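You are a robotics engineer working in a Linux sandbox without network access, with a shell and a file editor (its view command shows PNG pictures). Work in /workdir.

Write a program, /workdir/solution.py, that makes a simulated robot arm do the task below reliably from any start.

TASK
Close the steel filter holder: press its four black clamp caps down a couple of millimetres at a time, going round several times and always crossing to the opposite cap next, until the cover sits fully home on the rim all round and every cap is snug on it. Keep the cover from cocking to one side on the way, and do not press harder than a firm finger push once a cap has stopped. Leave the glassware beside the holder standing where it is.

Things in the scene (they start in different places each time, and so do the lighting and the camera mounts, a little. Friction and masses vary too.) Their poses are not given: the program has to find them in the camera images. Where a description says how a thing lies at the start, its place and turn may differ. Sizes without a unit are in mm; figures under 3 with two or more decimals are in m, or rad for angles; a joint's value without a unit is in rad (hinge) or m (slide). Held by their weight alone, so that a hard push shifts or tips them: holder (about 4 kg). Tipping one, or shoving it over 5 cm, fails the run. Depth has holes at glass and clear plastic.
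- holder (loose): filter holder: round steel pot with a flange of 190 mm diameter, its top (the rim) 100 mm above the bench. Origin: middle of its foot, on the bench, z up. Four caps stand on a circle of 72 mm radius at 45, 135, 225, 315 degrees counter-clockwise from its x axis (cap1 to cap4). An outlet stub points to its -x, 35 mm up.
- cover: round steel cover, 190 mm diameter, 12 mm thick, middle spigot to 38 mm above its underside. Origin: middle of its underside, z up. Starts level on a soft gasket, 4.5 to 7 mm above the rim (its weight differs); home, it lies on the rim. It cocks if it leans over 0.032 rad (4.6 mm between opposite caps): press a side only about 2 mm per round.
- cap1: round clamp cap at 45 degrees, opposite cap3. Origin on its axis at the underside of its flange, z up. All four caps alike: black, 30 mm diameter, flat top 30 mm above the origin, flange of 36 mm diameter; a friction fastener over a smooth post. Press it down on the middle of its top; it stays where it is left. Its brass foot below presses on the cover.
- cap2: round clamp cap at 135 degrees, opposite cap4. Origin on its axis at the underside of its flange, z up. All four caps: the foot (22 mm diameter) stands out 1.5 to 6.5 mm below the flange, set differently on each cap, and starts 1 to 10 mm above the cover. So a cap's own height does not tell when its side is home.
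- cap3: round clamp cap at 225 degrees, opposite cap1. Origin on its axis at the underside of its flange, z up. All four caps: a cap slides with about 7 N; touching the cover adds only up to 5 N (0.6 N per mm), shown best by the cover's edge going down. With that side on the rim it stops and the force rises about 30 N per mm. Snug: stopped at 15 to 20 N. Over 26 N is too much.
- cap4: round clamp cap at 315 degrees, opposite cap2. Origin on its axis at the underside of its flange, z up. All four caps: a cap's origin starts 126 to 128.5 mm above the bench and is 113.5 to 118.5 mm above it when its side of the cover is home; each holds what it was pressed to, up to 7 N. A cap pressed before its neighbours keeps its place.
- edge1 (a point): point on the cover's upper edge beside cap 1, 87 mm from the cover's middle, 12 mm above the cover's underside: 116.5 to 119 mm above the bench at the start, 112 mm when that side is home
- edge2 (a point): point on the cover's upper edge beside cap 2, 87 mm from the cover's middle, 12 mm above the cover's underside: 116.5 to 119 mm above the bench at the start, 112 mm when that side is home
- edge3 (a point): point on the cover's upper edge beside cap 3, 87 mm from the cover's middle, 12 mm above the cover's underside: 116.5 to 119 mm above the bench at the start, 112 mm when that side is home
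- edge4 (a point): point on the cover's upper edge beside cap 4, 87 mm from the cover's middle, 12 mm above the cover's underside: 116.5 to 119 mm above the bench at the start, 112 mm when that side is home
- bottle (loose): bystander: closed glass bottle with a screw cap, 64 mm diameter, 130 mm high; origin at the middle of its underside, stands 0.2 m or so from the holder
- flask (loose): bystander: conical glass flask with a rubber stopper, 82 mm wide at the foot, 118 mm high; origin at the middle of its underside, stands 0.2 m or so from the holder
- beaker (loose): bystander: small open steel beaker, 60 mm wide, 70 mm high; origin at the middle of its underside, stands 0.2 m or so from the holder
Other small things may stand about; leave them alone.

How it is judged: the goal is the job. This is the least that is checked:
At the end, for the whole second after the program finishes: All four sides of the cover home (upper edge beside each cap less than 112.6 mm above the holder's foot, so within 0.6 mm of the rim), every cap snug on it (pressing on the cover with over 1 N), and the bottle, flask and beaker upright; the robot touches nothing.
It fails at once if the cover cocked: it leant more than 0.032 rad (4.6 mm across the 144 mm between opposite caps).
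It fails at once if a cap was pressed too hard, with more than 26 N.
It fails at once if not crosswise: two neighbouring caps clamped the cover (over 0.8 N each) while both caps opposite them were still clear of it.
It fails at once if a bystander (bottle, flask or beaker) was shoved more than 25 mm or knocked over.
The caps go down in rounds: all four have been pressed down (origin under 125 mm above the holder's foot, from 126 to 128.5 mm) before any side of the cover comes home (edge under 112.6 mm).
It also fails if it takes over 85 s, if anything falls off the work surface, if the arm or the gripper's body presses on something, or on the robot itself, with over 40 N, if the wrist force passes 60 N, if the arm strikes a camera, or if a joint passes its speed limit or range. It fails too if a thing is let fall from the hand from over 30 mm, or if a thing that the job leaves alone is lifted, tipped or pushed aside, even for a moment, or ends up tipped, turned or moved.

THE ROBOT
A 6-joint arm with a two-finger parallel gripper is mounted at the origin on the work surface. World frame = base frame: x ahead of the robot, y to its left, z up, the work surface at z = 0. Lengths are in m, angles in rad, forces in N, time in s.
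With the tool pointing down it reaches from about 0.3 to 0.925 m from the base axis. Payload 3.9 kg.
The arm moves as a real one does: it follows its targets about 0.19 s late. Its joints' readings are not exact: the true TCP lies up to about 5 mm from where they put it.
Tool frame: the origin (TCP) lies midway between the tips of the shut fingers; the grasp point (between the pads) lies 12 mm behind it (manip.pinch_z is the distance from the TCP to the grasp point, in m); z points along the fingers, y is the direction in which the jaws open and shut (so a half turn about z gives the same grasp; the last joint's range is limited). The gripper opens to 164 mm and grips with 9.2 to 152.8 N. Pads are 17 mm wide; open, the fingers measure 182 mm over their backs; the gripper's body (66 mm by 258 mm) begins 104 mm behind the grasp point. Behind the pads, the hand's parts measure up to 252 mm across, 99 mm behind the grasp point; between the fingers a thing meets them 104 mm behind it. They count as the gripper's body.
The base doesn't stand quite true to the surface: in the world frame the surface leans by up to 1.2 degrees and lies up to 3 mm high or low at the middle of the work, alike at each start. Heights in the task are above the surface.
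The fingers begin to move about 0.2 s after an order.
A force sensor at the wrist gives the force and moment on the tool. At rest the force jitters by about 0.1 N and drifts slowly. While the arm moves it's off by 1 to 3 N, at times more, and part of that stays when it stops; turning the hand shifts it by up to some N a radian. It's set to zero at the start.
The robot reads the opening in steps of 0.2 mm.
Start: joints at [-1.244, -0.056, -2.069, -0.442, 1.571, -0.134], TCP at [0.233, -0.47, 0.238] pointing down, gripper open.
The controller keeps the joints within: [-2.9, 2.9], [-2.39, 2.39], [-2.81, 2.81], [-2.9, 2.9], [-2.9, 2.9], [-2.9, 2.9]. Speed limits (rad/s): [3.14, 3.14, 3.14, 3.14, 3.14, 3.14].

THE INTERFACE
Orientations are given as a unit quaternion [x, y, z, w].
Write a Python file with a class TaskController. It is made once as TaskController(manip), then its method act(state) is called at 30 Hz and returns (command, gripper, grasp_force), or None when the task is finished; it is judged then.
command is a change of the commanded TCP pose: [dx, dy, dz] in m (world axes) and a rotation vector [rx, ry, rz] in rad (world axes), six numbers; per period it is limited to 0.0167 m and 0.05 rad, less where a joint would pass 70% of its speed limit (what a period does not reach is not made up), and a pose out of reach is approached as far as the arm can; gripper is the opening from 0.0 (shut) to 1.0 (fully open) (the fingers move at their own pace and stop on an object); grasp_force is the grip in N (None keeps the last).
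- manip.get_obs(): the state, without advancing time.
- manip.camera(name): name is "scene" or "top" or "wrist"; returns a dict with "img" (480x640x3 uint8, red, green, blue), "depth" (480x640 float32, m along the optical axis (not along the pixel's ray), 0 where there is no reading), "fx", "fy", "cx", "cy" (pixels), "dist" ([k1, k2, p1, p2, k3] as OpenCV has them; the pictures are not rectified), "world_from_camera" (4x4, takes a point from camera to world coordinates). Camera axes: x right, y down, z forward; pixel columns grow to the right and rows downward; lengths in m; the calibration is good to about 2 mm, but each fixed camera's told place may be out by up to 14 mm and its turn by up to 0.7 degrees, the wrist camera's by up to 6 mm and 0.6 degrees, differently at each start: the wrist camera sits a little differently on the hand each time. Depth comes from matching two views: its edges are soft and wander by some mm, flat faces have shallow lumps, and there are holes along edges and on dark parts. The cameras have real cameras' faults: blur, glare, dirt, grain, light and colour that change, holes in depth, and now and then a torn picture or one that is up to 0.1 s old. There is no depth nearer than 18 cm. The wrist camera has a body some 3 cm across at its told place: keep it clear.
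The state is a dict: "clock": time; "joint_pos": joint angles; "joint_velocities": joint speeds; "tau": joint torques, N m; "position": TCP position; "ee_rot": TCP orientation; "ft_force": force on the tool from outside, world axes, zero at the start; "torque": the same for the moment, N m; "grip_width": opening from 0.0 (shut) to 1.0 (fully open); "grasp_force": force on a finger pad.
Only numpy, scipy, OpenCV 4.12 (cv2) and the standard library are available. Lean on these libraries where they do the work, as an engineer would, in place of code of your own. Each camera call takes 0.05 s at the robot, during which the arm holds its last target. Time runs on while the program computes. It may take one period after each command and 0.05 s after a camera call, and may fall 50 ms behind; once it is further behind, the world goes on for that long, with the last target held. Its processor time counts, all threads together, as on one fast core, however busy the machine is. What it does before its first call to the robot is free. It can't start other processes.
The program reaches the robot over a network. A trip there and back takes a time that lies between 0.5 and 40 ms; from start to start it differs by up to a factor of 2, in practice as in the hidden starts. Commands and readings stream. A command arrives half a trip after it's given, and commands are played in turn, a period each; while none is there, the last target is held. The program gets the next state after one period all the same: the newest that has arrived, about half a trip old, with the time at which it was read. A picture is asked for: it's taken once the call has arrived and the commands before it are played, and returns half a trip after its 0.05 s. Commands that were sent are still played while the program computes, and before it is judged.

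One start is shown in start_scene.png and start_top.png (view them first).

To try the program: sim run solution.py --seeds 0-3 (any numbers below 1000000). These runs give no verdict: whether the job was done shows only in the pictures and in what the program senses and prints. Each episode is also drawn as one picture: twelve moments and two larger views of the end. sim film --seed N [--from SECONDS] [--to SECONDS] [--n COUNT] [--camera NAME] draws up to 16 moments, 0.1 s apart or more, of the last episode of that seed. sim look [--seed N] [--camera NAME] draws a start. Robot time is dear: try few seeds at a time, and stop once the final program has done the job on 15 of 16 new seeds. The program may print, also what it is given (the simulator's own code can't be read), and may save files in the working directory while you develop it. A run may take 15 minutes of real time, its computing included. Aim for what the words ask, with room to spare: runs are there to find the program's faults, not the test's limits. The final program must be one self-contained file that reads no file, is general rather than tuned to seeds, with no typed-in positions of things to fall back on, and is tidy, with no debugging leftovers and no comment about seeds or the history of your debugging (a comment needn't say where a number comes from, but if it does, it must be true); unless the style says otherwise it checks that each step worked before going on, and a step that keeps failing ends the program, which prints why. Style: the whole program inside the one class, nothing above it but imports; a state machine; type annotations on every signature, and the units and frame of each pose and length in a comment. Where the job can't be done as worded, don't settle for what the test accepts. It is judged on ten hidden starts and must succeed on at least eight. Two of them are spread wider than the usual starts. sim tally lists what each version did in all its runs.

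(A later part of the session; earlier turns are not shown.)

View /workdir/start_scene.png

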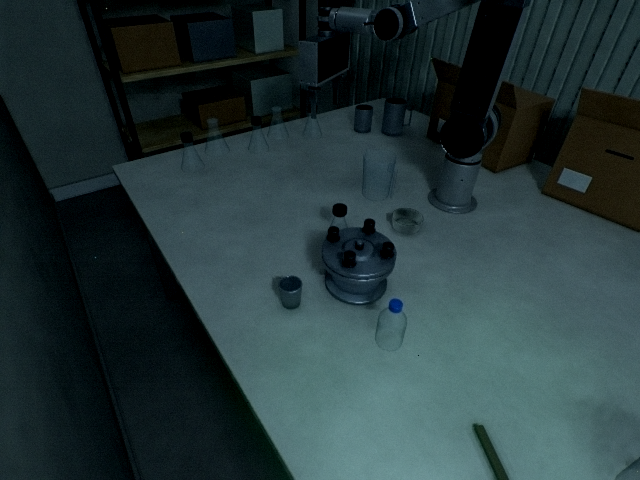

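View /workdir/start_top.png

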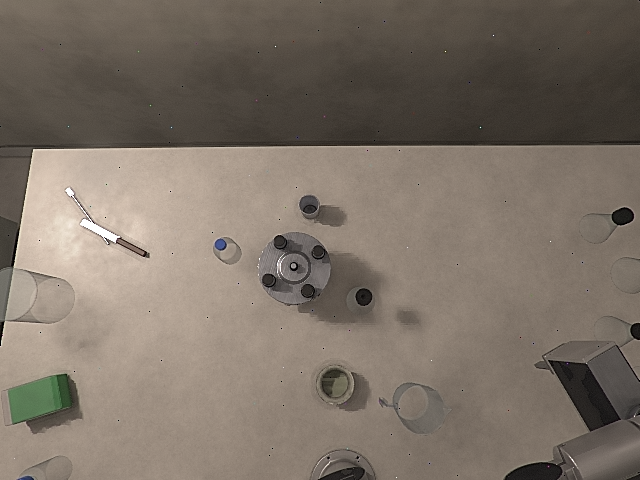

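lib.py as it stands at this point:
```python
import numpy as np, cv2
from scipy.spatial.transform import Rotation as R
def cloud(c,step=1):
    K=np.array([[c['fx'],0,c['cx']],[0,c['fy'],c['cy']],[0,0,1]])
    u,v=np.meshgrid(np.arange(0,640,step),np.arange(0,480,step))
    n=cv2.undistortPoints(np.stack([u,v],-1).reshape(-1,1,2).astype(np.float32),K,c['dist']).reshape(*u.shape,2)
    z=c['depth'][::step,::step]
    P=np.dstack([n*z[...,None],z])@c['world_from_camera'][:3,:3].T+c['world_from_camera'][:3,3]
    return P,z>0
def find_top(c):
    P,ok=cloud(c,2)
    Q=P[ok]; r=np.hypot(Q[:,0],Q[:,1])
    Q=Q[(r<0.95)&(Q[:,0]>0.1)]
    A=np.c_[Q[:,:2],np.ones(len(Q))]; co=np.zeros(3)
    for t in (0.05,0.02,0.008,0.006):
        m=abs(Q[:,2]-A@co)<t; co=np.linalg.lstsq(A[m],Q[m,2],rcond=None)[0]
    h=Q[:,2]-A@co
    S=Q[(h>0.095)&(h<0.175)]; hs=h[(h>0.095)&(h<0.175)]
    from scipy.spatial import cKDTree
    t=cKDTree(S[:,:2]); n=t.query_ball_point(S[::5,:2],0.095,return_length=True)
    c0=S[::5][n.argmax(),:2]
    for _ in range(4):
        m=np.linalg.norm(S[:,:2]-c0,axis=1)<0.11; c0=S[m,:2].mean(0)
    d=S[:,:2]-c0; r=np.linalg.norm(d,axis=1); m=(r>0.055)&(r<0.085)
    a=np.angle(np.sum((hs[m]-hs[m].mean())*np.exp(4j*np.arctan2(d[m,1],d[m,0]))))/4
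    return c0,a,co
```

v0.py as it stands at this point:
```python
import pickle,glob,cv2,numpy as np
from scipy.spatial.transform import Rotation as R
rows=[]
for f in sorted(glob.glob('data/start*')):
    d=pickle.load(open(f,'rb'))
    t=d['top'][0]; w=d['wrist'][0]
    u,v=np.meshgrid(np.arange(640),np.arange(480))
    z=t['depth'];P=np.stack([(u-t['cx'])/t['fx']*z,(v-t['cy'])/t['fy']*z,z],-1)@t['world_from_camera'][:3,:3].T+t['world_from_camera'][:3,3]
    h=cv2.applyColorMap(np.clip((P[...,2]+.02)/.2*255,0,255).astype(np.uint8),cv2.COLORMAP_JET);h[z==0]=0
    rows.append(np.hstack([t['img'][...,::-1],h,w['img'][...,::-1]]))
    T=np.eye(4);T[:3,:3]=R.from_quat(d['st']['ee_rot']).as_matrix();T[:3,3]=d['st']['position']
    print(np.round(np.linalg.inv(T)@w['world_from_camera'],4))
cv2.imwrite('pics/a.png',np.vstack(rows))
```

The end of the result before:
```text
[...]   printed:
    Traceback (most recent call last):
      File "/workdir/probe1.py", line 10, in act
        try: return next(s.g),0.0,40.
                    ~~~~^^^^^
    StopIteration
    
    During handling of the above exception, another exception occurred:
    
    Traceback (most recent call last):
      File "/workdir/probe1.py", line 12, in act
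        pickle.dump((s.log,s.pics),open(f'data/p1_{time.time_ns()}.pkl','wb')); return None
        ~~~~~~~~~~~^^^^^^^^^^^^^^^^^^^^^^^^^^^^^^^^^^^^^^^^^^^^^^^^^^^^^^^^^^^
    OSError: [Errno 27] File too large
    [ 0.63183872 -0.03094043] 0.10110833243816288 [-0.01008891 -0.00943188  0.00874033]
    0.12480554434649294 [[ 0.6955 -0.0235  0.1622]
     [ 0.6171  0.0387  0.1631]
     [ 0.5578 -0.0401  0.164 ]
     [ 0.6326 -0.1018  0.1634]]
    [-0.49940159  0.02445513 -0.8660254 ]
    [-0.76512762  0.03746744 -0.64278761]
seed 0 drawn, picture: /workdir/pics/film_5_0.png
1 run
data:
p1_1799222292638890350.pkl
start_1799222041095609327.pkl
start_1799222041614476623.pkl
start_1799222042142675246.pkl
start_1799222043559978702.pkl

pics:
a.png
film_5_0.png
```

```bash
cd /workdir; ls -la data; cat > v1.py <<'E'
import pickle,glob,io
f=glob.glob('data/p1*')[0]
class U(pickle._Unpickler): pass
u=U(open(f,'rb'))
try: u.load()
except Exception as e: print(repr(e))
print(len(u.metastack),[len(m) for m in u.metastack],len(u.stack))
log=u.metastack[0][0]; pics=u.metastack[1]
print(len(log),[ (p[0],p[1]) for p in pics if isinstance(p,tuple)])
pickle.dump((log,[p for p in pics if isinstance(p,tuple)]),open('data/run1.pkl','wb'))
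E
python3 v1.py
```

View /workdir/pics/film_5_0.png

```text
total 115960
drwxr-xr-x 2 agent agent     4096 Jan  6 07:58 .
drwxr-xr-x 4 agent agent     4096 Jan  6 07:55 ..
-rw-r--r-- 1 agent agent 67108864 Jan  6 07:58 p1_1799222292638890350.pkl
-rw-r--r-- 1 agent agent 12905557 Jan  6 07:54 start_1799222041095609327.pkl
-rw-r--r-- 1 agent agent 12905557 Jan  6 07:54 start_1799222041614476623.pkl
-rw-r--r-- 1 agent agent 12905557 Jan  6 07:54 start_1799222042142675246.pkl
-rw-r--r-- 1 agent agent 12905557 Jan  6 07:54 start_1799222043559978702.pkl
EOFError()
4 [2, 30, 3, 4] 5
2169 [('over', 'wrist'), ('over', 'wrist'), ('tilt30', 'wrist'), ('tilt50', 'wrist'), ('pre00', 'wrist'), ('post00', 'wrist'), ('post00', 'scene'), ('pre02', 'wrist'), ('post02', 'wrist'), ('post02', 'scene'), ('pre01', 'wrist'), ('post01', 'wrist'), ('post01', 'scene'), ('pre03', 'wrist'), ('post03', 'wrist'), ('post03', 'scene'), ('pre10', 'wrist'), ('post10', 'wrist'), ('post10', 'scene'), ('pre12', 'wrist'), ('post12', 'wrist'), ('post12', 'scene'), ('pre11', 'wrist'), ('post11', 'wrist'), ('post11', 'scene'), ('pre13', 'wrist'), ('post13', 'wrist'), ('post13', 'scene'), ('pre20', 'wrist'), ('post20', 'wrist')]
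```

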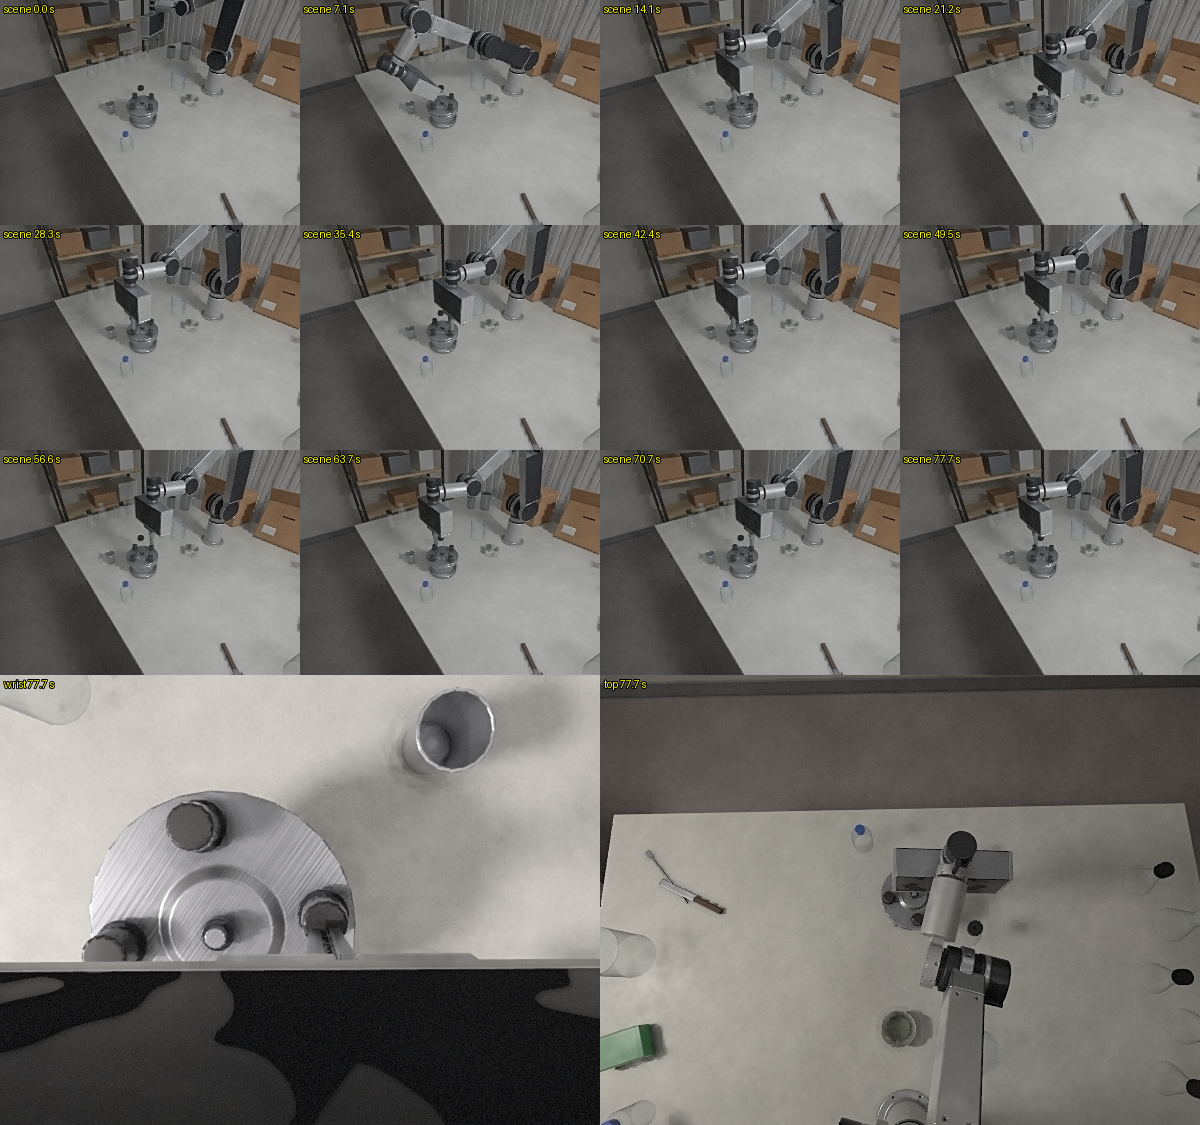

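```bash
cd /workdir; rm data/p1_*; cat > plot.py <<'E'
import numpy as np,cv2
COL=[(200,0,0),(0,0,220),(0,150,0),(0,140,220),(160,0,160),(120,120,0),(0,0,0),(128,128,128)]
def plot(series,w=640,h=400,title='',xl=None,yl=None,dots=False):
    im=np.full((h,w,3),255,np.uint8)
    X=np.concatenate([np.asarray(s[0]) for s in series]);Y=np.concatenate([np.asarray(s[1]) for s in series])
    x0,x1=xl or (X.min(),X.max());y0,y1=yl or (Y.min(),Y.max())
    fx=lambda x:(45+(np.asarray(x)-x0)/(x1-x0+1e-12)*(w-55));fy=lambda y:(h-20-(np.asarray(y)-y0)/(y1-y0+1e-12)*(h-40))
    def ticks(a,b,n):
        s=10**np.floor(np.log10((b-a+1e-12)/n));s*=min([k for k in(1,2,5,10) if (b-a)/(s*k)<=n]);return np.arange(np.ceil(a/s)*s,b,s)
    for t in ticks(x0,x1,w//50): cv2.line(im,(int(fx(t)),20),(int(fx(t)),h-20),(225,)*3);cv2.putText(im,f'{t:.4g}',(int(fx(t))-10,h-5),0,.35,(0,0,0))
    for t in ticks(y0,y1,h//22): cv2.line(im,(45,int(fy(t))),(w-10,int(fy(t))),(225,)*3);cv2.putText(im,f'{t:.4g}',(2,int(fy(t))+3),0,.35,(0,0,0))
    for i,s in enumerate(series):
        p=np.clip(np.c_[fx(s[0]),fy(s[1])],-1e4,1e4); c=COL[(s[2] if len(s)>2 else i)%8]
        cv2.polylines(im,[(p*16).astype(np.int32)],False,c,1,cv2.LINE_AA,4)
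        if dots:
            for q in p: cv2.circle(im,tuple(q.astype(int)),2,c,-1)
    cv2.putText(im,title,(50,14),0,.5,(0,0,0));return im
E
cat > v2.py <<'E'
import pickle,cv2,numpy as np
from plot import plot
log,pics=pickle.load(open('data/run1.pkl','rb'))
t=np.array([l['clock'] for l in log]);p=np.array([l['position'] for l in log]);F=np.array([l['ft_force'] for l in log]);c=np.array([l['cmd'] for l in log]);tag=np.array([l['tag'] for l in log])
ims=[]
for k in range(4):
    S=[]
    for r in range(5):
        m=tag==f'press{r}{k}'; S.append((-p[m,2]*1e3,F[m,2]))
    ims.append(plot(S,900,450,f'cap{k}',dots=True,yl=(-4,16)))
a=np.vstack([np.hstack(ims[:2]),np.hstack(ims[2:])])
m=(t>22)&(t<40)
b=plot([(t[m],F[m,i]) for i in range(3)],1800,400)
d=plot([(t[m],p[m,2]*1e3),(t[m],c[m,2]*1e3)],1800,400)
cv2.imwrite('pics/a.png',np.vstack([a,b,d]))
I=[pics[i][2]['img'][:320,:,::-1] for i in (0,2,3,5,8,11)]
cv2.imwrite('pics/b.png',cv2.resize(np.vstack([np.hstack(I[i:i+2]) for i in (0,2,4)]),None,fx=1.5,fy=1.5,interpolation=cv2.INTER_CUBIC))
E
python3 v2.py
```

View /workdir/pics/a.png

View /workdir/pics/b.png

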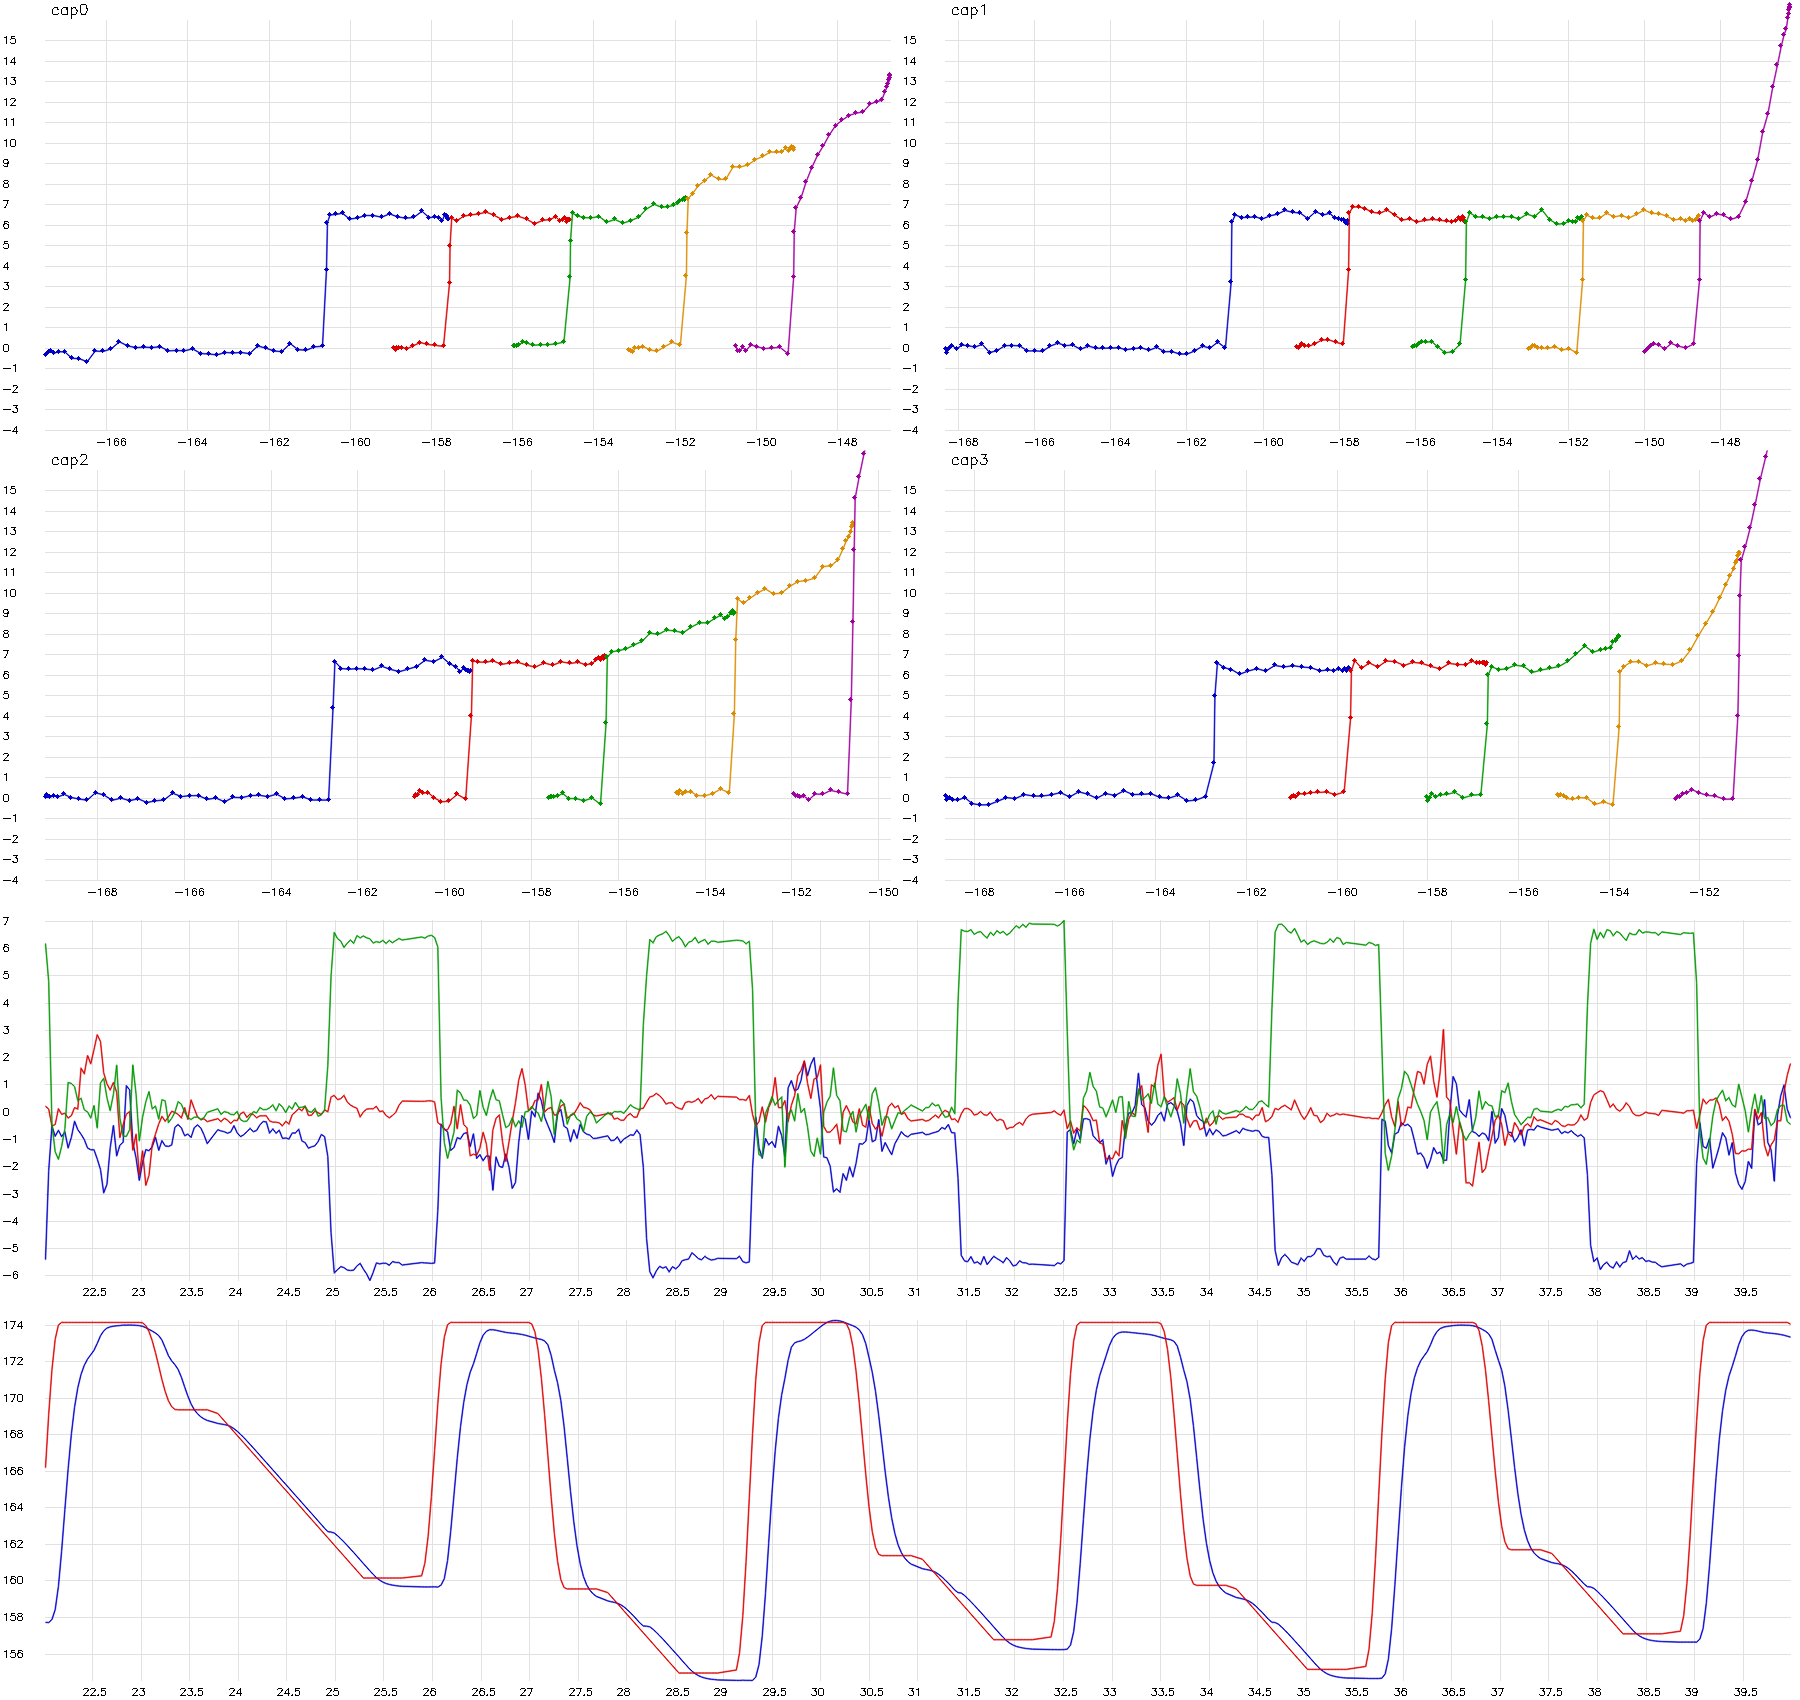

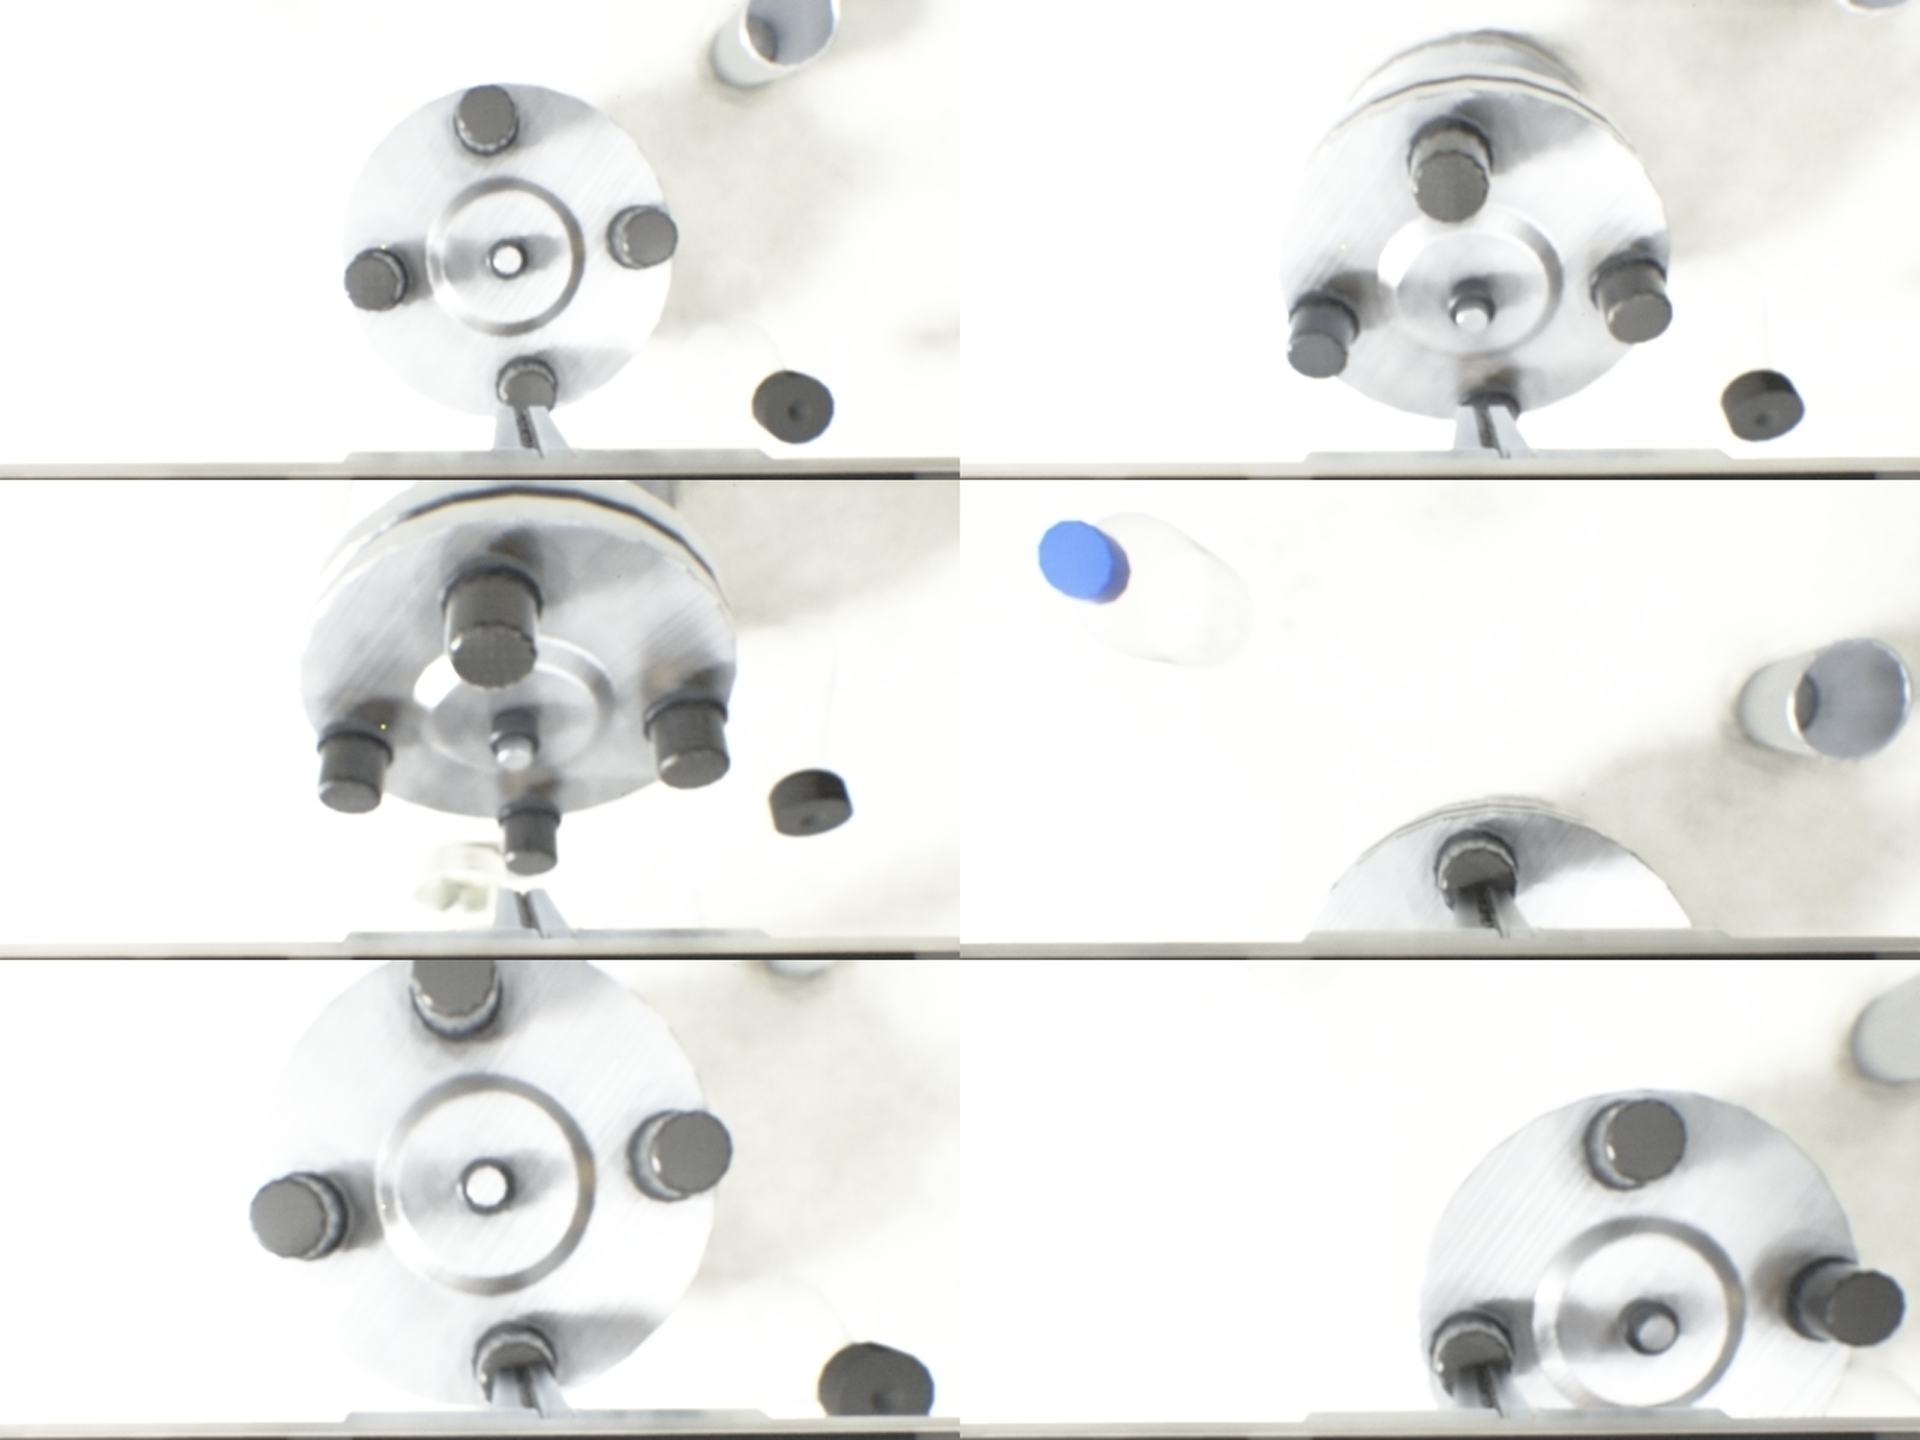

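```bash
cd /workdir; cat > v3.py <<'E'
import pickle,cv2,numpy as np,glob
from plot import plot
from lib import *
log,pics=pickle.load(open('data/run1.pkl','rb'))
t=np.array([l['clock'] for l in log]);p=np.array([l['position'] for l in log]);F=np.array([l['ft_force'] for l in log]);c=np.array([l['cmd'] for l in log]);tag=np.array([l['tag'] for l in log])
np.set_printoptions(precision=2,suppress=True,linewidth=150)
for tg in ('press42',):
    i=np.where(tag==tg)[0]
    for j in range(i[0],i[-1]+14): print(round(t[j],3),c[j]*1e3,(p[j]-c[j])*1e3,F[j],log[j]['torque'])
i=np.where(tag=='go22')[0]
for j in i: print(round(t[j],3),c[j]*1e3,(p[j]-c[i[-1]])*1e3,F[j])
def dv(w,lo,hi):
    h=cv2.applyColorMap(np.clip((w['depth']-lo)/(hi-lo)*255,0,255).astype(np.uint8),cv2.COLORMAP_JET);h[w['depth']==0]=0;return h
w=pics[0][2]
a=np.hstack([w['img'][40:320,200:480,::-1],dv(w,.2,.4)[40:320,200:480]])
rows=[cv2.resize(a,None,fx=3,fy=3,interpolation=cv2.INTER_NEAREST)]
for f in sorted(glob.glob('data/start*'))[:2]:
    w=pickle.load(open(f,'rb'))['wrist'][0]
    rows.append(cv2.resize(np.vstack([w['img'][250:310,60:620,::-1],dv(w,.18,.3)[250:310,60:620]]),None,fx=3,fy=3,interpolation=cv2.INTER_NEAREST))
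cv2.imwrite('pics/a.png',np.vstack(rows))
E
python3 v3.py
```

View /workdir/pics/a.png

```text
69.967 [557.78 -40.09 152.39] [-2.98 -0.3  -0.43] [-0.5   0.14  0.2 ] [0.03 0.02 0.01]
70.0 [557.78 -40.09 152.19] [-2.99 -0.3  -0.28] [-0.56  0.17  0.14] [0.03 0.02 0.  ]
70.033 [557.78 -40.09 151.99] [-2.99 -0.3  -0.12] [-0.55  0.11  0.14] [0.03 0.03 0.01]
70.067 [557.78 -40.09 151.79] [-2.99 -0.3   0.02] [-0.58  0.05  0.05] [0.03 0.02 0.  ]
70.1 [557.78 -40.09 151.59] [-2.99 -0.3   0.14] [-0.51  0.09  0.11] [0.02 0.02 0.01]
70.133 [557.78 -40.09 151.39] [-3.   -0.3   0.22] [-0.37  0.18 -0.06] [0.02 0.01 0.  ]
70.167 [557.78 -40.09 151.19] [-3.   -0.3   0.28] [-0.49  0.14  0.22] [0.03 0.02 0.01]
70.2 [557.78 -40.09 150.99] [-3.02 -0.29  0.31] [-0.44 -0.22  0.2 ] [0.01 0.02 0.  ]
70.233 [557.78 -40.09 150.79] [-3.03 -0.29  0.33] [-0.6  -0.53  0.39] [0.02 0.02 0.01]
70.267 [557.78 -40.09 150.59] [-3.04 -0.29  0.33] [-0.68 -0.54  0.31] [0.02 0.02 0.01]
70.3 [557.78 -40.09 150.39] [-3.05 -0.29  0.34] [-0.81 -0.22  0.21] [0.02 0.02 0.01]
70.333 [557.78 -40.09 150.19] [-2.97 -0.32  0.45] [-3.42 -0.01  4.81] [ 0.01  0.74 -0.02]
70.367 [557.78 -40.09 149.99] [-2.89 -0.34  0.61] [-6.35  0.23  8.6 ] [ 0.08  1.57 -0.03]
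70.4 [557.78 -40.09 149.79] [-2.81 -0.36  0.78] [-8.96  0.62 12.12] [ 0.14  2.33 -0.04]
70.433 [557.78 -40.09 149.59] [-2.75 -0.37  0.96] [-11.17   0.98  14.65] [ 0.22  2.97 -0.04]
70.467 [557.78 -40.09 149.39] [-2.73 -0.38  1.07] [-11.85   1.38  15.69] [ 0.24  3.16 -0.05]
70.5 [557.78 -40.09 149.39] [-2.71 -0.38  0.96] [-12.72   1.35  16.79] [ 0.26  3.41 -0.04]
70.533 [557.78 -40.09 149.39] [-2.69 -0.39  0.83] [-13.48   1.44  17.89] [ 0.29  3.69 -0.04]
70.567 [557.78 -40.09 149.39] [-2.67 -0.39  0.72] [-14.44   1.43  19.13] [ 0.32  3.95 -0.05]
70.6 [557.78 -40.09 149.39] [-2.65 -0.4   0.61] [-15.1    1.36  20.31] [ 0.33  4.16 -0.05]
70.633 [557.78 -40.09 149.39] [-2.64 -0.4   0.53] [-15.85   1.55  20.82] [ 0.36  4.31 -0.05]
70.667 [557.78 -40.09 149.39] [-2.63 -0.41  0.47] [-16.42   1.37  21.25] [ 0.36  4.43 -0.04]
70.7 [557.78 -40.09 149.39] [-2.62 -0.41  0.43] [-16.63   1.56  21.83] [ 0.38  4.51 -0.05]
70.733 [557.78 -40.09 149.39] [-2.62 -0.4   0.4 ] [-16.8    1.61  21.96] [ 0.39  4.56 -0.04]
70.767 [557.78 -40.09 149.39] [-2.61 -0.41  0.38] [-17.05   1.59  22.25] [ 0.39  4.61 -0.04]
70.8 [557.78 -40.09 149.39] [-2.61 -0.41  0.36] [-17.17   1.49  22.32] [ 0.39  4.64 -0.05]
70.833 [557.78 -40.09 149.39] [-2.61 -0.41  0.35] [-17.23   1.53  22.34] [ 0.4   4.66 -0.04]
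70.867 [557.78 -40.09 149.39] [-2.61 -0.41  0.34] [-17.15   1.55  22.41] [ 0.4   4.67 -0.04]
71.058 [557.78 -40.09 149.61] [-2.61 -0.41  0.12] [-17.3    1.48  22.52] [ 0.4   4.7  -0.04]
71.092 [557.78 -40.09 150.83] [-2.61 -0.41 -1.11] [-17.29   1.56  22.59] [ 0.4   4.7  -0.04]
71.125 [557.78 -40.09 153.44] [-2.61 -0.41 -3.71] [-17.31   1.56  22.5 ] [ 0.4   4.69 -0.04]
71.158 [557.78 -40.09 157.26] [-2.61 -0.41 -7.54] [-17.34   1.59  22.52] [ 0.4   4.7  -0.04]
71.192 [557.78 -40.09 161.78] [ -2.63  -0.4  -12.06] [-15.82   1.33  21.51] [ 0.35  4.35 -0.04]
71.225 [557.78 -40.09 166.31] [ -2.93  -0.34 -16.51] [-5.03 -0.24  7.68] [-0.04  1.24 -0.02]
71.258 [557.78 -40.09 170.13] [ -3.3   -0.24 -19.83] [-0.27 -0.4  -0.47] [ 0.   -0.09  0.01]
71.292 [557.78 -40.09 172.74] [ -3.89  -0.12 -21.35] [-1.17  0.01 -2.49] [0.03 0.05 0.01]
71.325 [557.78 -40.09 173.96] [ -4.27  -0.05 -20.56] [-1.09  0.92 -2.03] [0.03 0.06 0.01]
71.358 [557.78 -40.09 174.17] [ -4.26  -0.05 -17.9 ] [-0.89  1.99 -1.06] [0.02 0.05 0.01]
71.392 [557.82 -40.04 174.17] [ -4.01  -0.16 -14.57] [-0.81  0.67  0.96] [0.02 0.01 0.  ]
71.425 [558.08 -39.69 174.17] [ -3.88  -0.59 -11.31] [0.64 0.91 1.36] [ 0.02 -0.    0.01]
71.458 [558.73 -38.83 174.17] [-4.2  -1.52 -8.5 ] [0.07 0.5  1.47] [0.02 0.01 0.01]
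42.425 [695.39 -23.54 174.17] [133.81  16.33   2.38] [-0.61 -0.41  0.01]
42.458 [694.78 -23.61 174.17] [134.2   16.28   5.47] [-1.08 -0.74  0.13]
42.492 [693.27 -23.79 174.17] [134.52  16.24   8.12] [-1.37 -0.85  1.2 ]
42.525 [690.59 -24.12 174.17] [134.69  16.21  10.16] [-0.62 -0.8   1.05]
42.558 [686.6  -24.6  174.17] [134.62  16.22  11.6 ] [-0.77 -0.3   0.86]
42.592 [681.23 -25.24 174.17] [134.24  16.27  12.59] [-1.3  -0.37 -0.87]
42.625 [674.52 -26.05 174.17] [133.77  16.33  13.64] [ 0.85 -0.4   0.64]
42.658 [666.58 -27.   174.17] [132.54  16.37  14.42] [ 1.96 -0.26  1.18]
42.692 [657.58 -28.09 174.17] [130.14  16.26  14.7 ] [2.03 0.72 1.02]
42.725 [647.75 -29.27 174.17] [126.76  15.94  14.77] [ 1.68 -0.33  0.55]
42.758 [637.34 -30.52 174.17] [122.42  15.45  14.83] [ 1.6   0.16 -0.55]
42.792 [626.63 -31.81 174.17] [117.1   14.79  14.92] [ 1.9  -0.41 -0.19]
42.825 [615.92 -33.1  174.17] [110.78  13.99  15.04] [ 3.07  0.68 -1.  ]
42.858 [605.51 -34.35 174.17] [103.51  13.05  15.18] [ 1.36  0.37 -0.82]
42.892 [595.68 -35.53 174.17] [95.42 12.   15.33] [ 0.98  1.4  -0.95]
42.925 [586.68 -36.61 174.17] [86.65 10.87 15.48] [ 0.2   0.02 -1.01]
42.958 [578.74 -37.57 174.17] [77.4   9.68 15.62] [-0.11  0.3  -0.94]
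42.992 [572.03 -38.38 174.17] [67.9   8.47 15.75] [0.34 1.05 0.05]
43.025 [566.67 -39.02 174.17] [58.38  7.27 15.85] [-0.74  0.54  0.6 ]
43.058 [562.67 -39.5  174.17] [49.09  6.13 15.93] [-1.08  1.3   1.45]
43.092 [559.99 -39.82 174.17] [40.26  5.06 15.97] [-1.49  0.01  0.55]
43.125 [558.48 -40.01 174.17] [32.09  4.09 15.97] [-3.25  1.16 -0.44]
43.158 [557.87 -40.08 174.17] [24.76  3.24 15.94] [-2.11  0.99 -0.99]
43.192 [557.78 -40.09 174.17] [18.43  2.53 15.9 ] [-2.54  0.24  0.65]
43.225 [557.78 -40.09 174.09] [13.14  1.94 15.83] [-3.04 -0.7   1.06]
43.258 [557.78 -40.09 173.61] [ 8.91  1.48 15.76] [-2.5  -0.62  0.37]
43.292 [557.78 -40.09 172.53] [ 5.67  1.12 15.68] [-2.61 -1.73  0.72]
43.325 [557.78 -40.09 170.84] [ 3.28  0.82 15.6 ] [-1.82 -0.36  0.85]
43.358 [557.78 -40.09 168.67] [ 1.57  0.57 15.45] [-1.96  0.38  0.31]
43.392 [557.78 -40.09 166.23] [ 0.36  0.36 15.13] [-1.21  0.21  0.04]
43.425 [557.78 -40.09 163.8 ] [-0.49  0.2  14.55] [-1.18 -0.39  0.74]
43.458 [557.78 -40.09 161.63] [-1.13  0.06 13.68] [-1.22 -0.26 -0.55]
43.492 [557.78 -40.09 159.94] [-1.53 -0.05 12.68] [-0.84  0.1   0.89]
43.525 [557.78 -40.09 158.86] [-1.78 -0.15 11.31] [-0.69 -0.07  0.96]
43.558 [557.78 -40.09 158.38] [-2.03 -0.22  9.56] [-0.27  0.25 -0.04]
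43.592 [557.78 -40.09 158.3 ] [-2.29 -0.26  7.63] [-0.5  -0.16 -0.48]
43.625 [557.78 -40.09 158.3 ] [-2.55 -0.29  5.72] [-0.56 -0.13 -0.14]
43.658 [557.78 -40.09 158.3 ] [-2.78 -0.29  4.01] [-0.6  -0.27 -0.11]
43.692 [557.78 -40.09 158.3 ] [-2.94 -0.28  2.62] [-0.55 -0.33 -0.4 ]
43.725 [557.78 -40.09 158.3 ] [-3.03 -0.27  1.58] [-0.96  0.23 -0.63]
43.758 [557.78 -40.09 158.3 ] [-3.07 -0.28  0.84] [-0.89  0.07 -0.05]
43.792 [557.78 -40.09 158.3 ] [-3.07 -0.29  0.33] [-0.73 -0.15  0.07]
43.825 [557.78 -40.09 158.3 ] [-3.04 -0.3  -0.01] [-0.55 -0.08 -0.13]
43.858 [557.78 -40.09 158.3 ] [-3.02 -0.31 -0.25] [-0.87 -0.19 -0.13]
43.892 [557.78 -40.09 158.3 ] [-3.   -0.32 -0.41] [-0.75 -0.11 -0.05]
```

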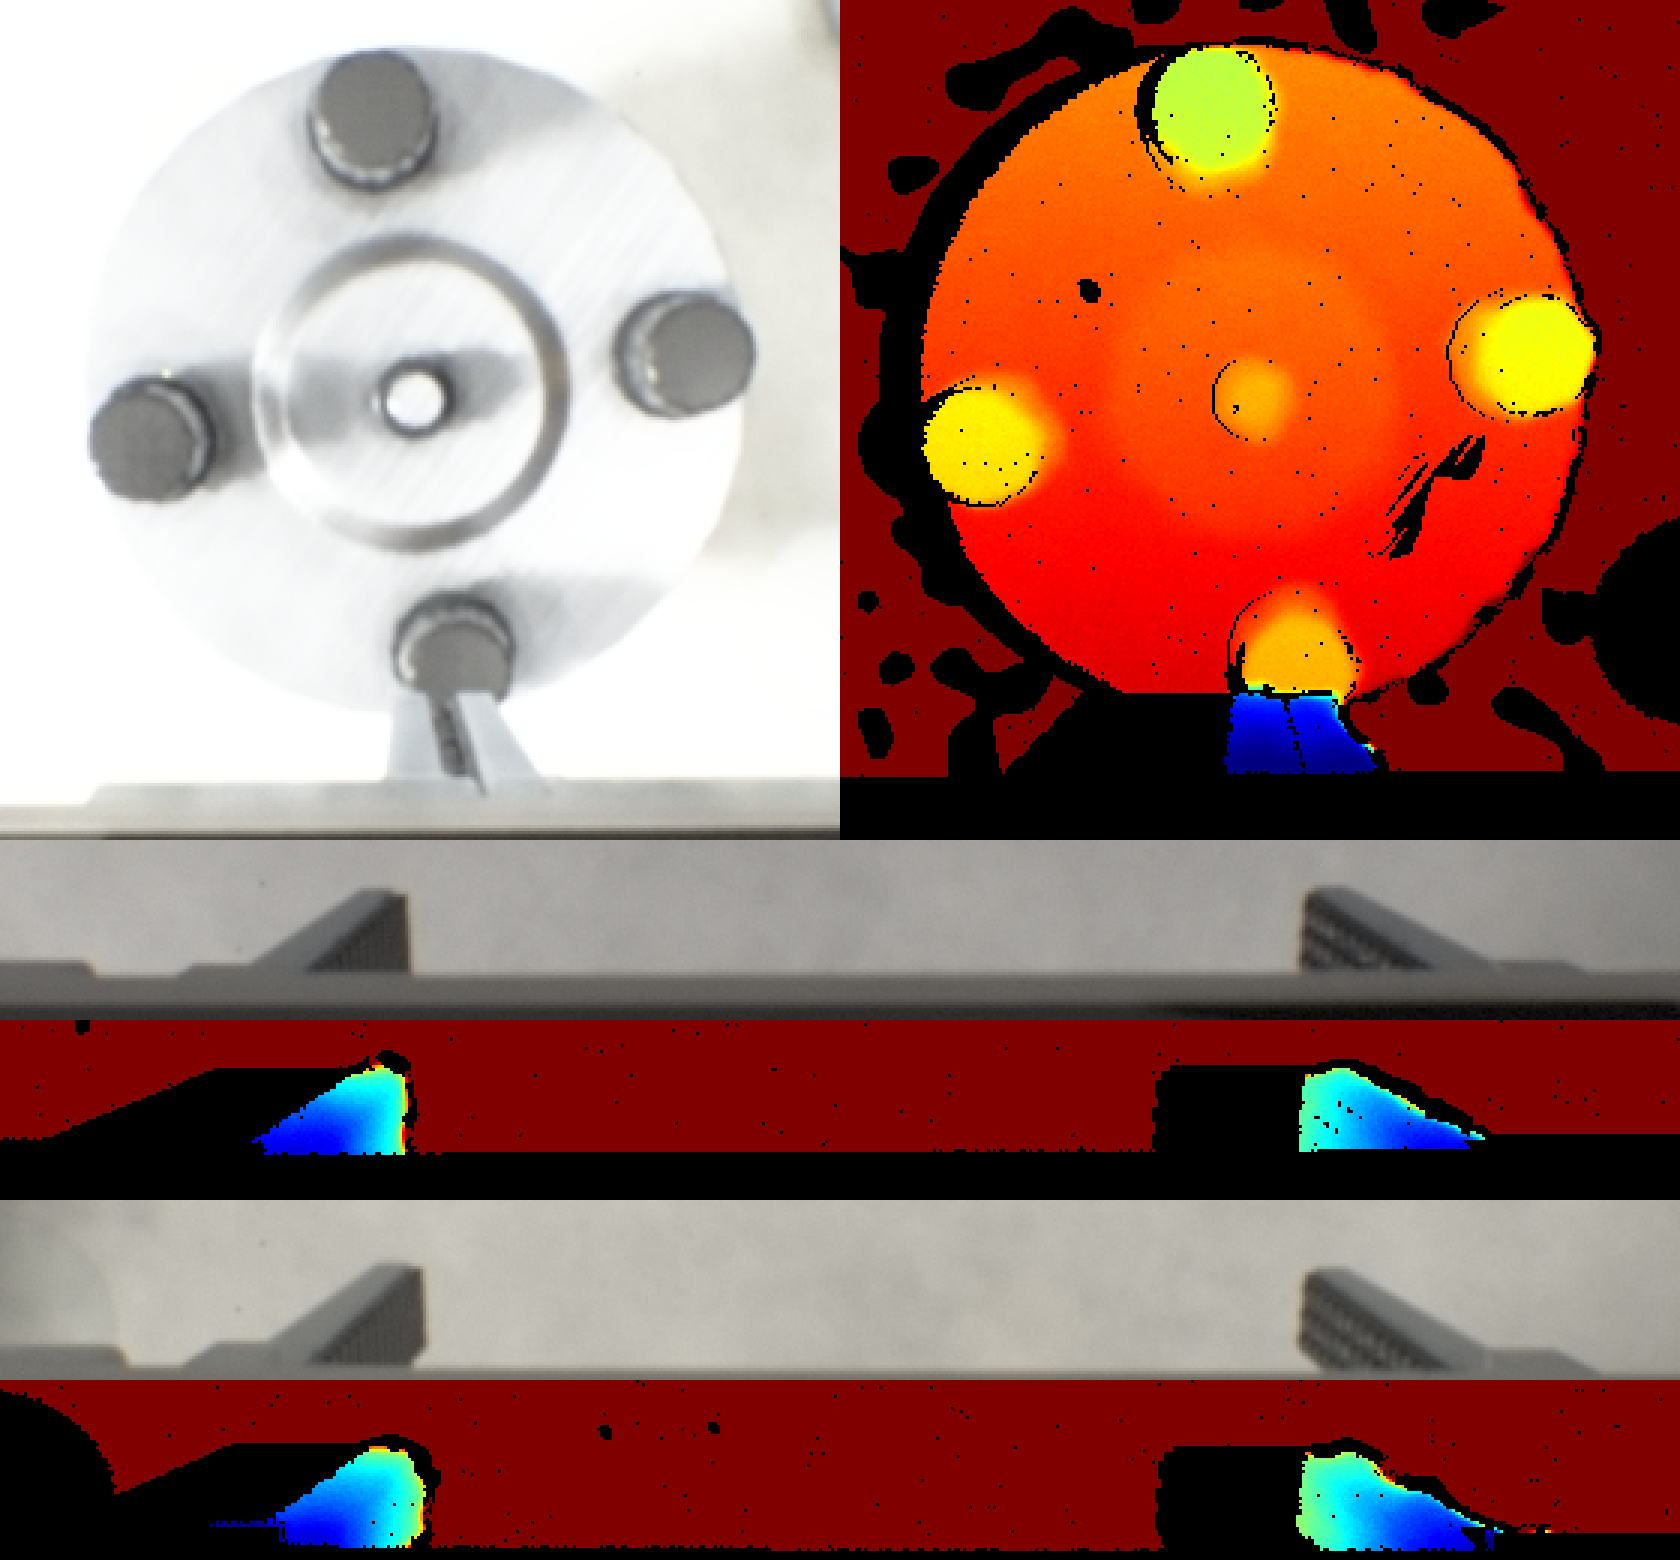

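```bash
cd /workdir; cat > v4.py <<'E'
import pickle,numpy as np,glob
from lib import *
from scipy.optimize import least_squares
from scipy.signal import lfilter
np.set_printoptions(precision=3,suppress=True,linewidth=150)
log,pics=pickle.load(open('data/run1.pkl','rb'))
t=np.array([l['clock'] for l in log]);p=np.array([l['position'] for l in log]);c=np.array([l['cmd'] for l in log]);tag=np.array([l['tag'] for l in log]);qd=np.array([l['joint_velocities'] for l in log])
T=np.arange(t[0],t[-1],0.002)
m=np.array([g.startswith('go') and g[2]!='0' for g in tag])
def sim(x,ax):
    u=np.interp(T-x[0],t,c[:,ax]);u0=u[0];u=u-u0
    for tau in x[1:3]:
        a=np.exp(-.002/abs(tau));u=lfilter([1-a],[1,-a],u)
    return np.interp(t,T,u)+u0+x[3]
for ax in (0,1,2):
    r=least_squares(lambda x:(sim(x,ax)-p[:,ax])[m]*1e3,[.08,.08,.03,0]);print(r.x,r.fun.std())
print(abs(qd[m]).max(0)/3.14)
def tool(w,st):
    P,ok=cloud(w);Rm=R.from_quat(st['ee_rot']).as_matrix();return ((P-st['position'])@Rm)[ok&(w['depth']<.25)]*1e3
for i in (0,1,2):
    Q=tool(pics[i][2],pics[i][3]);Q=Q[abs(Q[:,1])<30]
    for z in range(-50,10,6):
        q=Q[(Q[:,2]>z)&(Q[:,2]<=z+6)]
        if len(q): print(z,len(q),np.percentile(q[:,0],[10,50,90]),np.percentile(q[:,1],[2,50,98]))
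    print()
for f in sorted(glob.glob('data/start*')):
    d=pickle.load(open(f,'rb'));Q=tool(d['wrist'][0],d['st'])
    for z in range(-40,10,10):
      for sg in (-1,1):
        q=Q[(Q[:,2]>z)&(Q[:,2]<=z+10)&(Q[:,1]*sg>0)]
        if len(q): print(z,len(q),np.percentile(q[:,0],[10,50,90]),np.percentile(q[:,1],[2,50,98]),end=' | ')
      print()
E
python3 v4.py
```

```text
[ 0.084  0.102  0.028 -0.003] 0.31737472641439657
[ 0.115  0.099 -0.    -0.   ] 0.19294290459557495
[ 0.092  0.066  0.066 -0.001] 0.37677198374927195
[0.147 0.19  0.256 0.093 0.003 0.145]
-50 77 [3.306 3.747 4.45 ] [-8.224 -2.572 11.47 ]
-44 226 [3.046 3.912 4.596] [-8.848  1.853 12.419]
-38 171 [3.226 4.009 5.025] [-8.305  0.762 13.29 ]
-32 145 [3.02  3.815 4.972] [-8.148  1.595 13.877]
-26 110 [3.03  3.832 4.617] [-7.555  2.554 12.964]
-20 108 [3.118 3.85  4.361] [-7.397  2.371 12.71 ]
-14 87 [2.967 3.729 4.141] [-6.831  1.295 12.421]
-8 36 [1.5   3.142 3.466] [-6.519  0.185 11.807]
-2 23 [-0.741  1.657  2.333] [-6.433  4.778 13.663]
4 9 [-2.225  0.586  1.184] [-4.229 -1.047 12.672]

-50 107 [3.292 3.917 4.705] [-8.851 -2.593 11.246]
-44 201 [3.151 3.941 4.797] [-8.866  1.846 12.509]
-38 159 [2.965 3.864 4.864] [-8.297  1.184 13.331]
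-32 132 [2.689 3.625 4.78 ] [-8.342  1.22  13.55 ]
-26 113 [2.533 3.405 4.608] [-7.509  1.066 11.916]
-20 104 [2.511 3.313 4.571] [-7.428  1.027 12.041]
-14 91 [2.354 3.138 4.459] [-6.727  1.723 11.288]
-8 42 [0.885 2.737 4.029] [-6.707  4.155 13.901]
-2 25 [-2.374  1.224  2.841] [-6.407  7.631 13.528]
4 5 [-2.644 -0.397  0.405] [ 2.923 11.375 12.656]

-50 80 [3.194 3.911 4.509] [-7.74  -2.783 12.014]
-44 228 [2.767 3.878 5.08 ] [-8.887  0.761 12.976]
-38 158 [2.746 3.836 5.456] [-8.273  2.118 12.609]
-32 133 [2.74  3.544 5.247] [-7.88   1.646 12.578]
-26 112 [2.825 3.359 4.872] [-7.508  3.353 11.617]
-20 108 [2.723 3.536 4.415] [-7.439  3.095 11.072]
-14 99 [2.669 3.748 4.141] [-7.268  2.184 11.605]
-8 37 [1.549 2.99  3.601] [-5.539  3.858 11.141]
-2 11 [-1.067  0.865  2.33 ] [-6.917  9.763 12.254]
4 697 [87.323 90.798 95.275] [-20.736  -9.39    1.503]

-40 193 [3.015 7.39  8.522] [-90.213 -83.381 -80.739] | -40 199 [3.228 6.036 7.09 ] [82.487 83.939 96.929] | 
-30 197 [-0.161  5.857  7.652] [-89.457 -81.849 -80.934] | -30 249 [-0.111  4.713  7.658] [82.322 83.496 99.402] | 
-20 194 [-2.71   6.079  7.251] [-89.909 -82.036 -80.939] | -20 280 [-3.219  2.879  7.546] [ 81.273  83.156 100.361] | 
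-10 60 [-5.077  5.527  6.786] [-91.313 -83.66  -81.844] | -10 133 [-3.42   2.294  6.488] [ 81.163  82.864 113.289] | 
0 27 [-8.994  0.235  4.647] [-94.18  -85.63  -84.169] | 0 14 [-1.171  3.661  4.89 ] [ 88.026  96.216 107.515] | 
-40 247 [-1.986  2.706  3.54 ] [-90.991 -83.329 -79.916] | -40 229 [-3.403  0.666  2.661] [84.009 85.642 97.123] | 
-30 268 [-5.563  2.181  3.782] [-89.274 -81.154 -79.912] | -30 264 [-6.421 -0.923  1.184] [ 83.923  85.256 100.09 ] | 
-20 223 [-8.931 -0.823  3.349] [-88.367 -80.621 -79.619] | -20 333 [-10.518  -2.039   1.526] [ 83.44   85.181 101.21 ] | 
-10 119 [-10.946  -1.342   2.586] [-89.34  -81.507 -79.929] | -10 236 [-11.481  -3.655   1.549] [83.081 84.428 97.27 ] | 
0 29 [-13.301  -4.749   0.486] [-91.415 -82.904 -81.129] | 0 20 [-5.709 -0.686  0.48 ] [ 88.667  96.12  115.348] | 
-40 224 [-0.355  4.167  5.725] [-94.133 -86.972 -85.15 ] | -40 234 [0.049 3.856 5.025] [77.828 79.235 91.668] | 
-30 247 [-3.581  3.419  5.212] [-93.257 -85.993 -84.628] | -30 233 [-3.287  2.373  5.004] [77.912 79.161 94.01 ] | 
-20 244 [-7.231  1.632  4.739] [-93.096 -85.573 -84.172] | -20 249 [-6.873  0.438  4.593] [78.16  79.197 97.007] | 
-10 90 [-8.236  2.342  4.522] [-95.316 -87.03  -84.869] | -10 199 [-7.813 -1.325  3.968] [77.585 79.086 97.673] | 
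0 25 [-12.603   0.522   2.549] [-98.037 -89.09  -87.276] | 0 17 [-4.95   1.982  3.125] [ 81.908  87.229 105.755] | 
-40 246 [-2.607  3.201  4.106] [-89.365 -82.029 -79.098] | -40 307 [-2.216  2.59   4.546] [83.01  84.896 94.89 ] | 
-30 263 [-6.084  1.896  3.975] [-88.67  -80.101 -78.793] | -30 272 [-5.047  0.901  4.404] [ 82.712  84.067 100.833] | 
-20 200 [-8.221  0.682  3.215] [-88.549 -79.788 -78.855] | -20 294 [-8.454  0.161  3.85 ] [83.066 84.216 97.477] | 
-10 61 [-10.755   0.057   2.257] [-90.686 -81.545 -79.822] | -10 175 [-8.948 -2.881  3.179] [ 82.856  84.05  111.658] | 
0 16 [-11.197  -5.165  -0.246] [-88.917 -82.654 -81.835] | 0 9 [-1.956  0.545  2.112] [ 88.902  94.175 112.409] |
```

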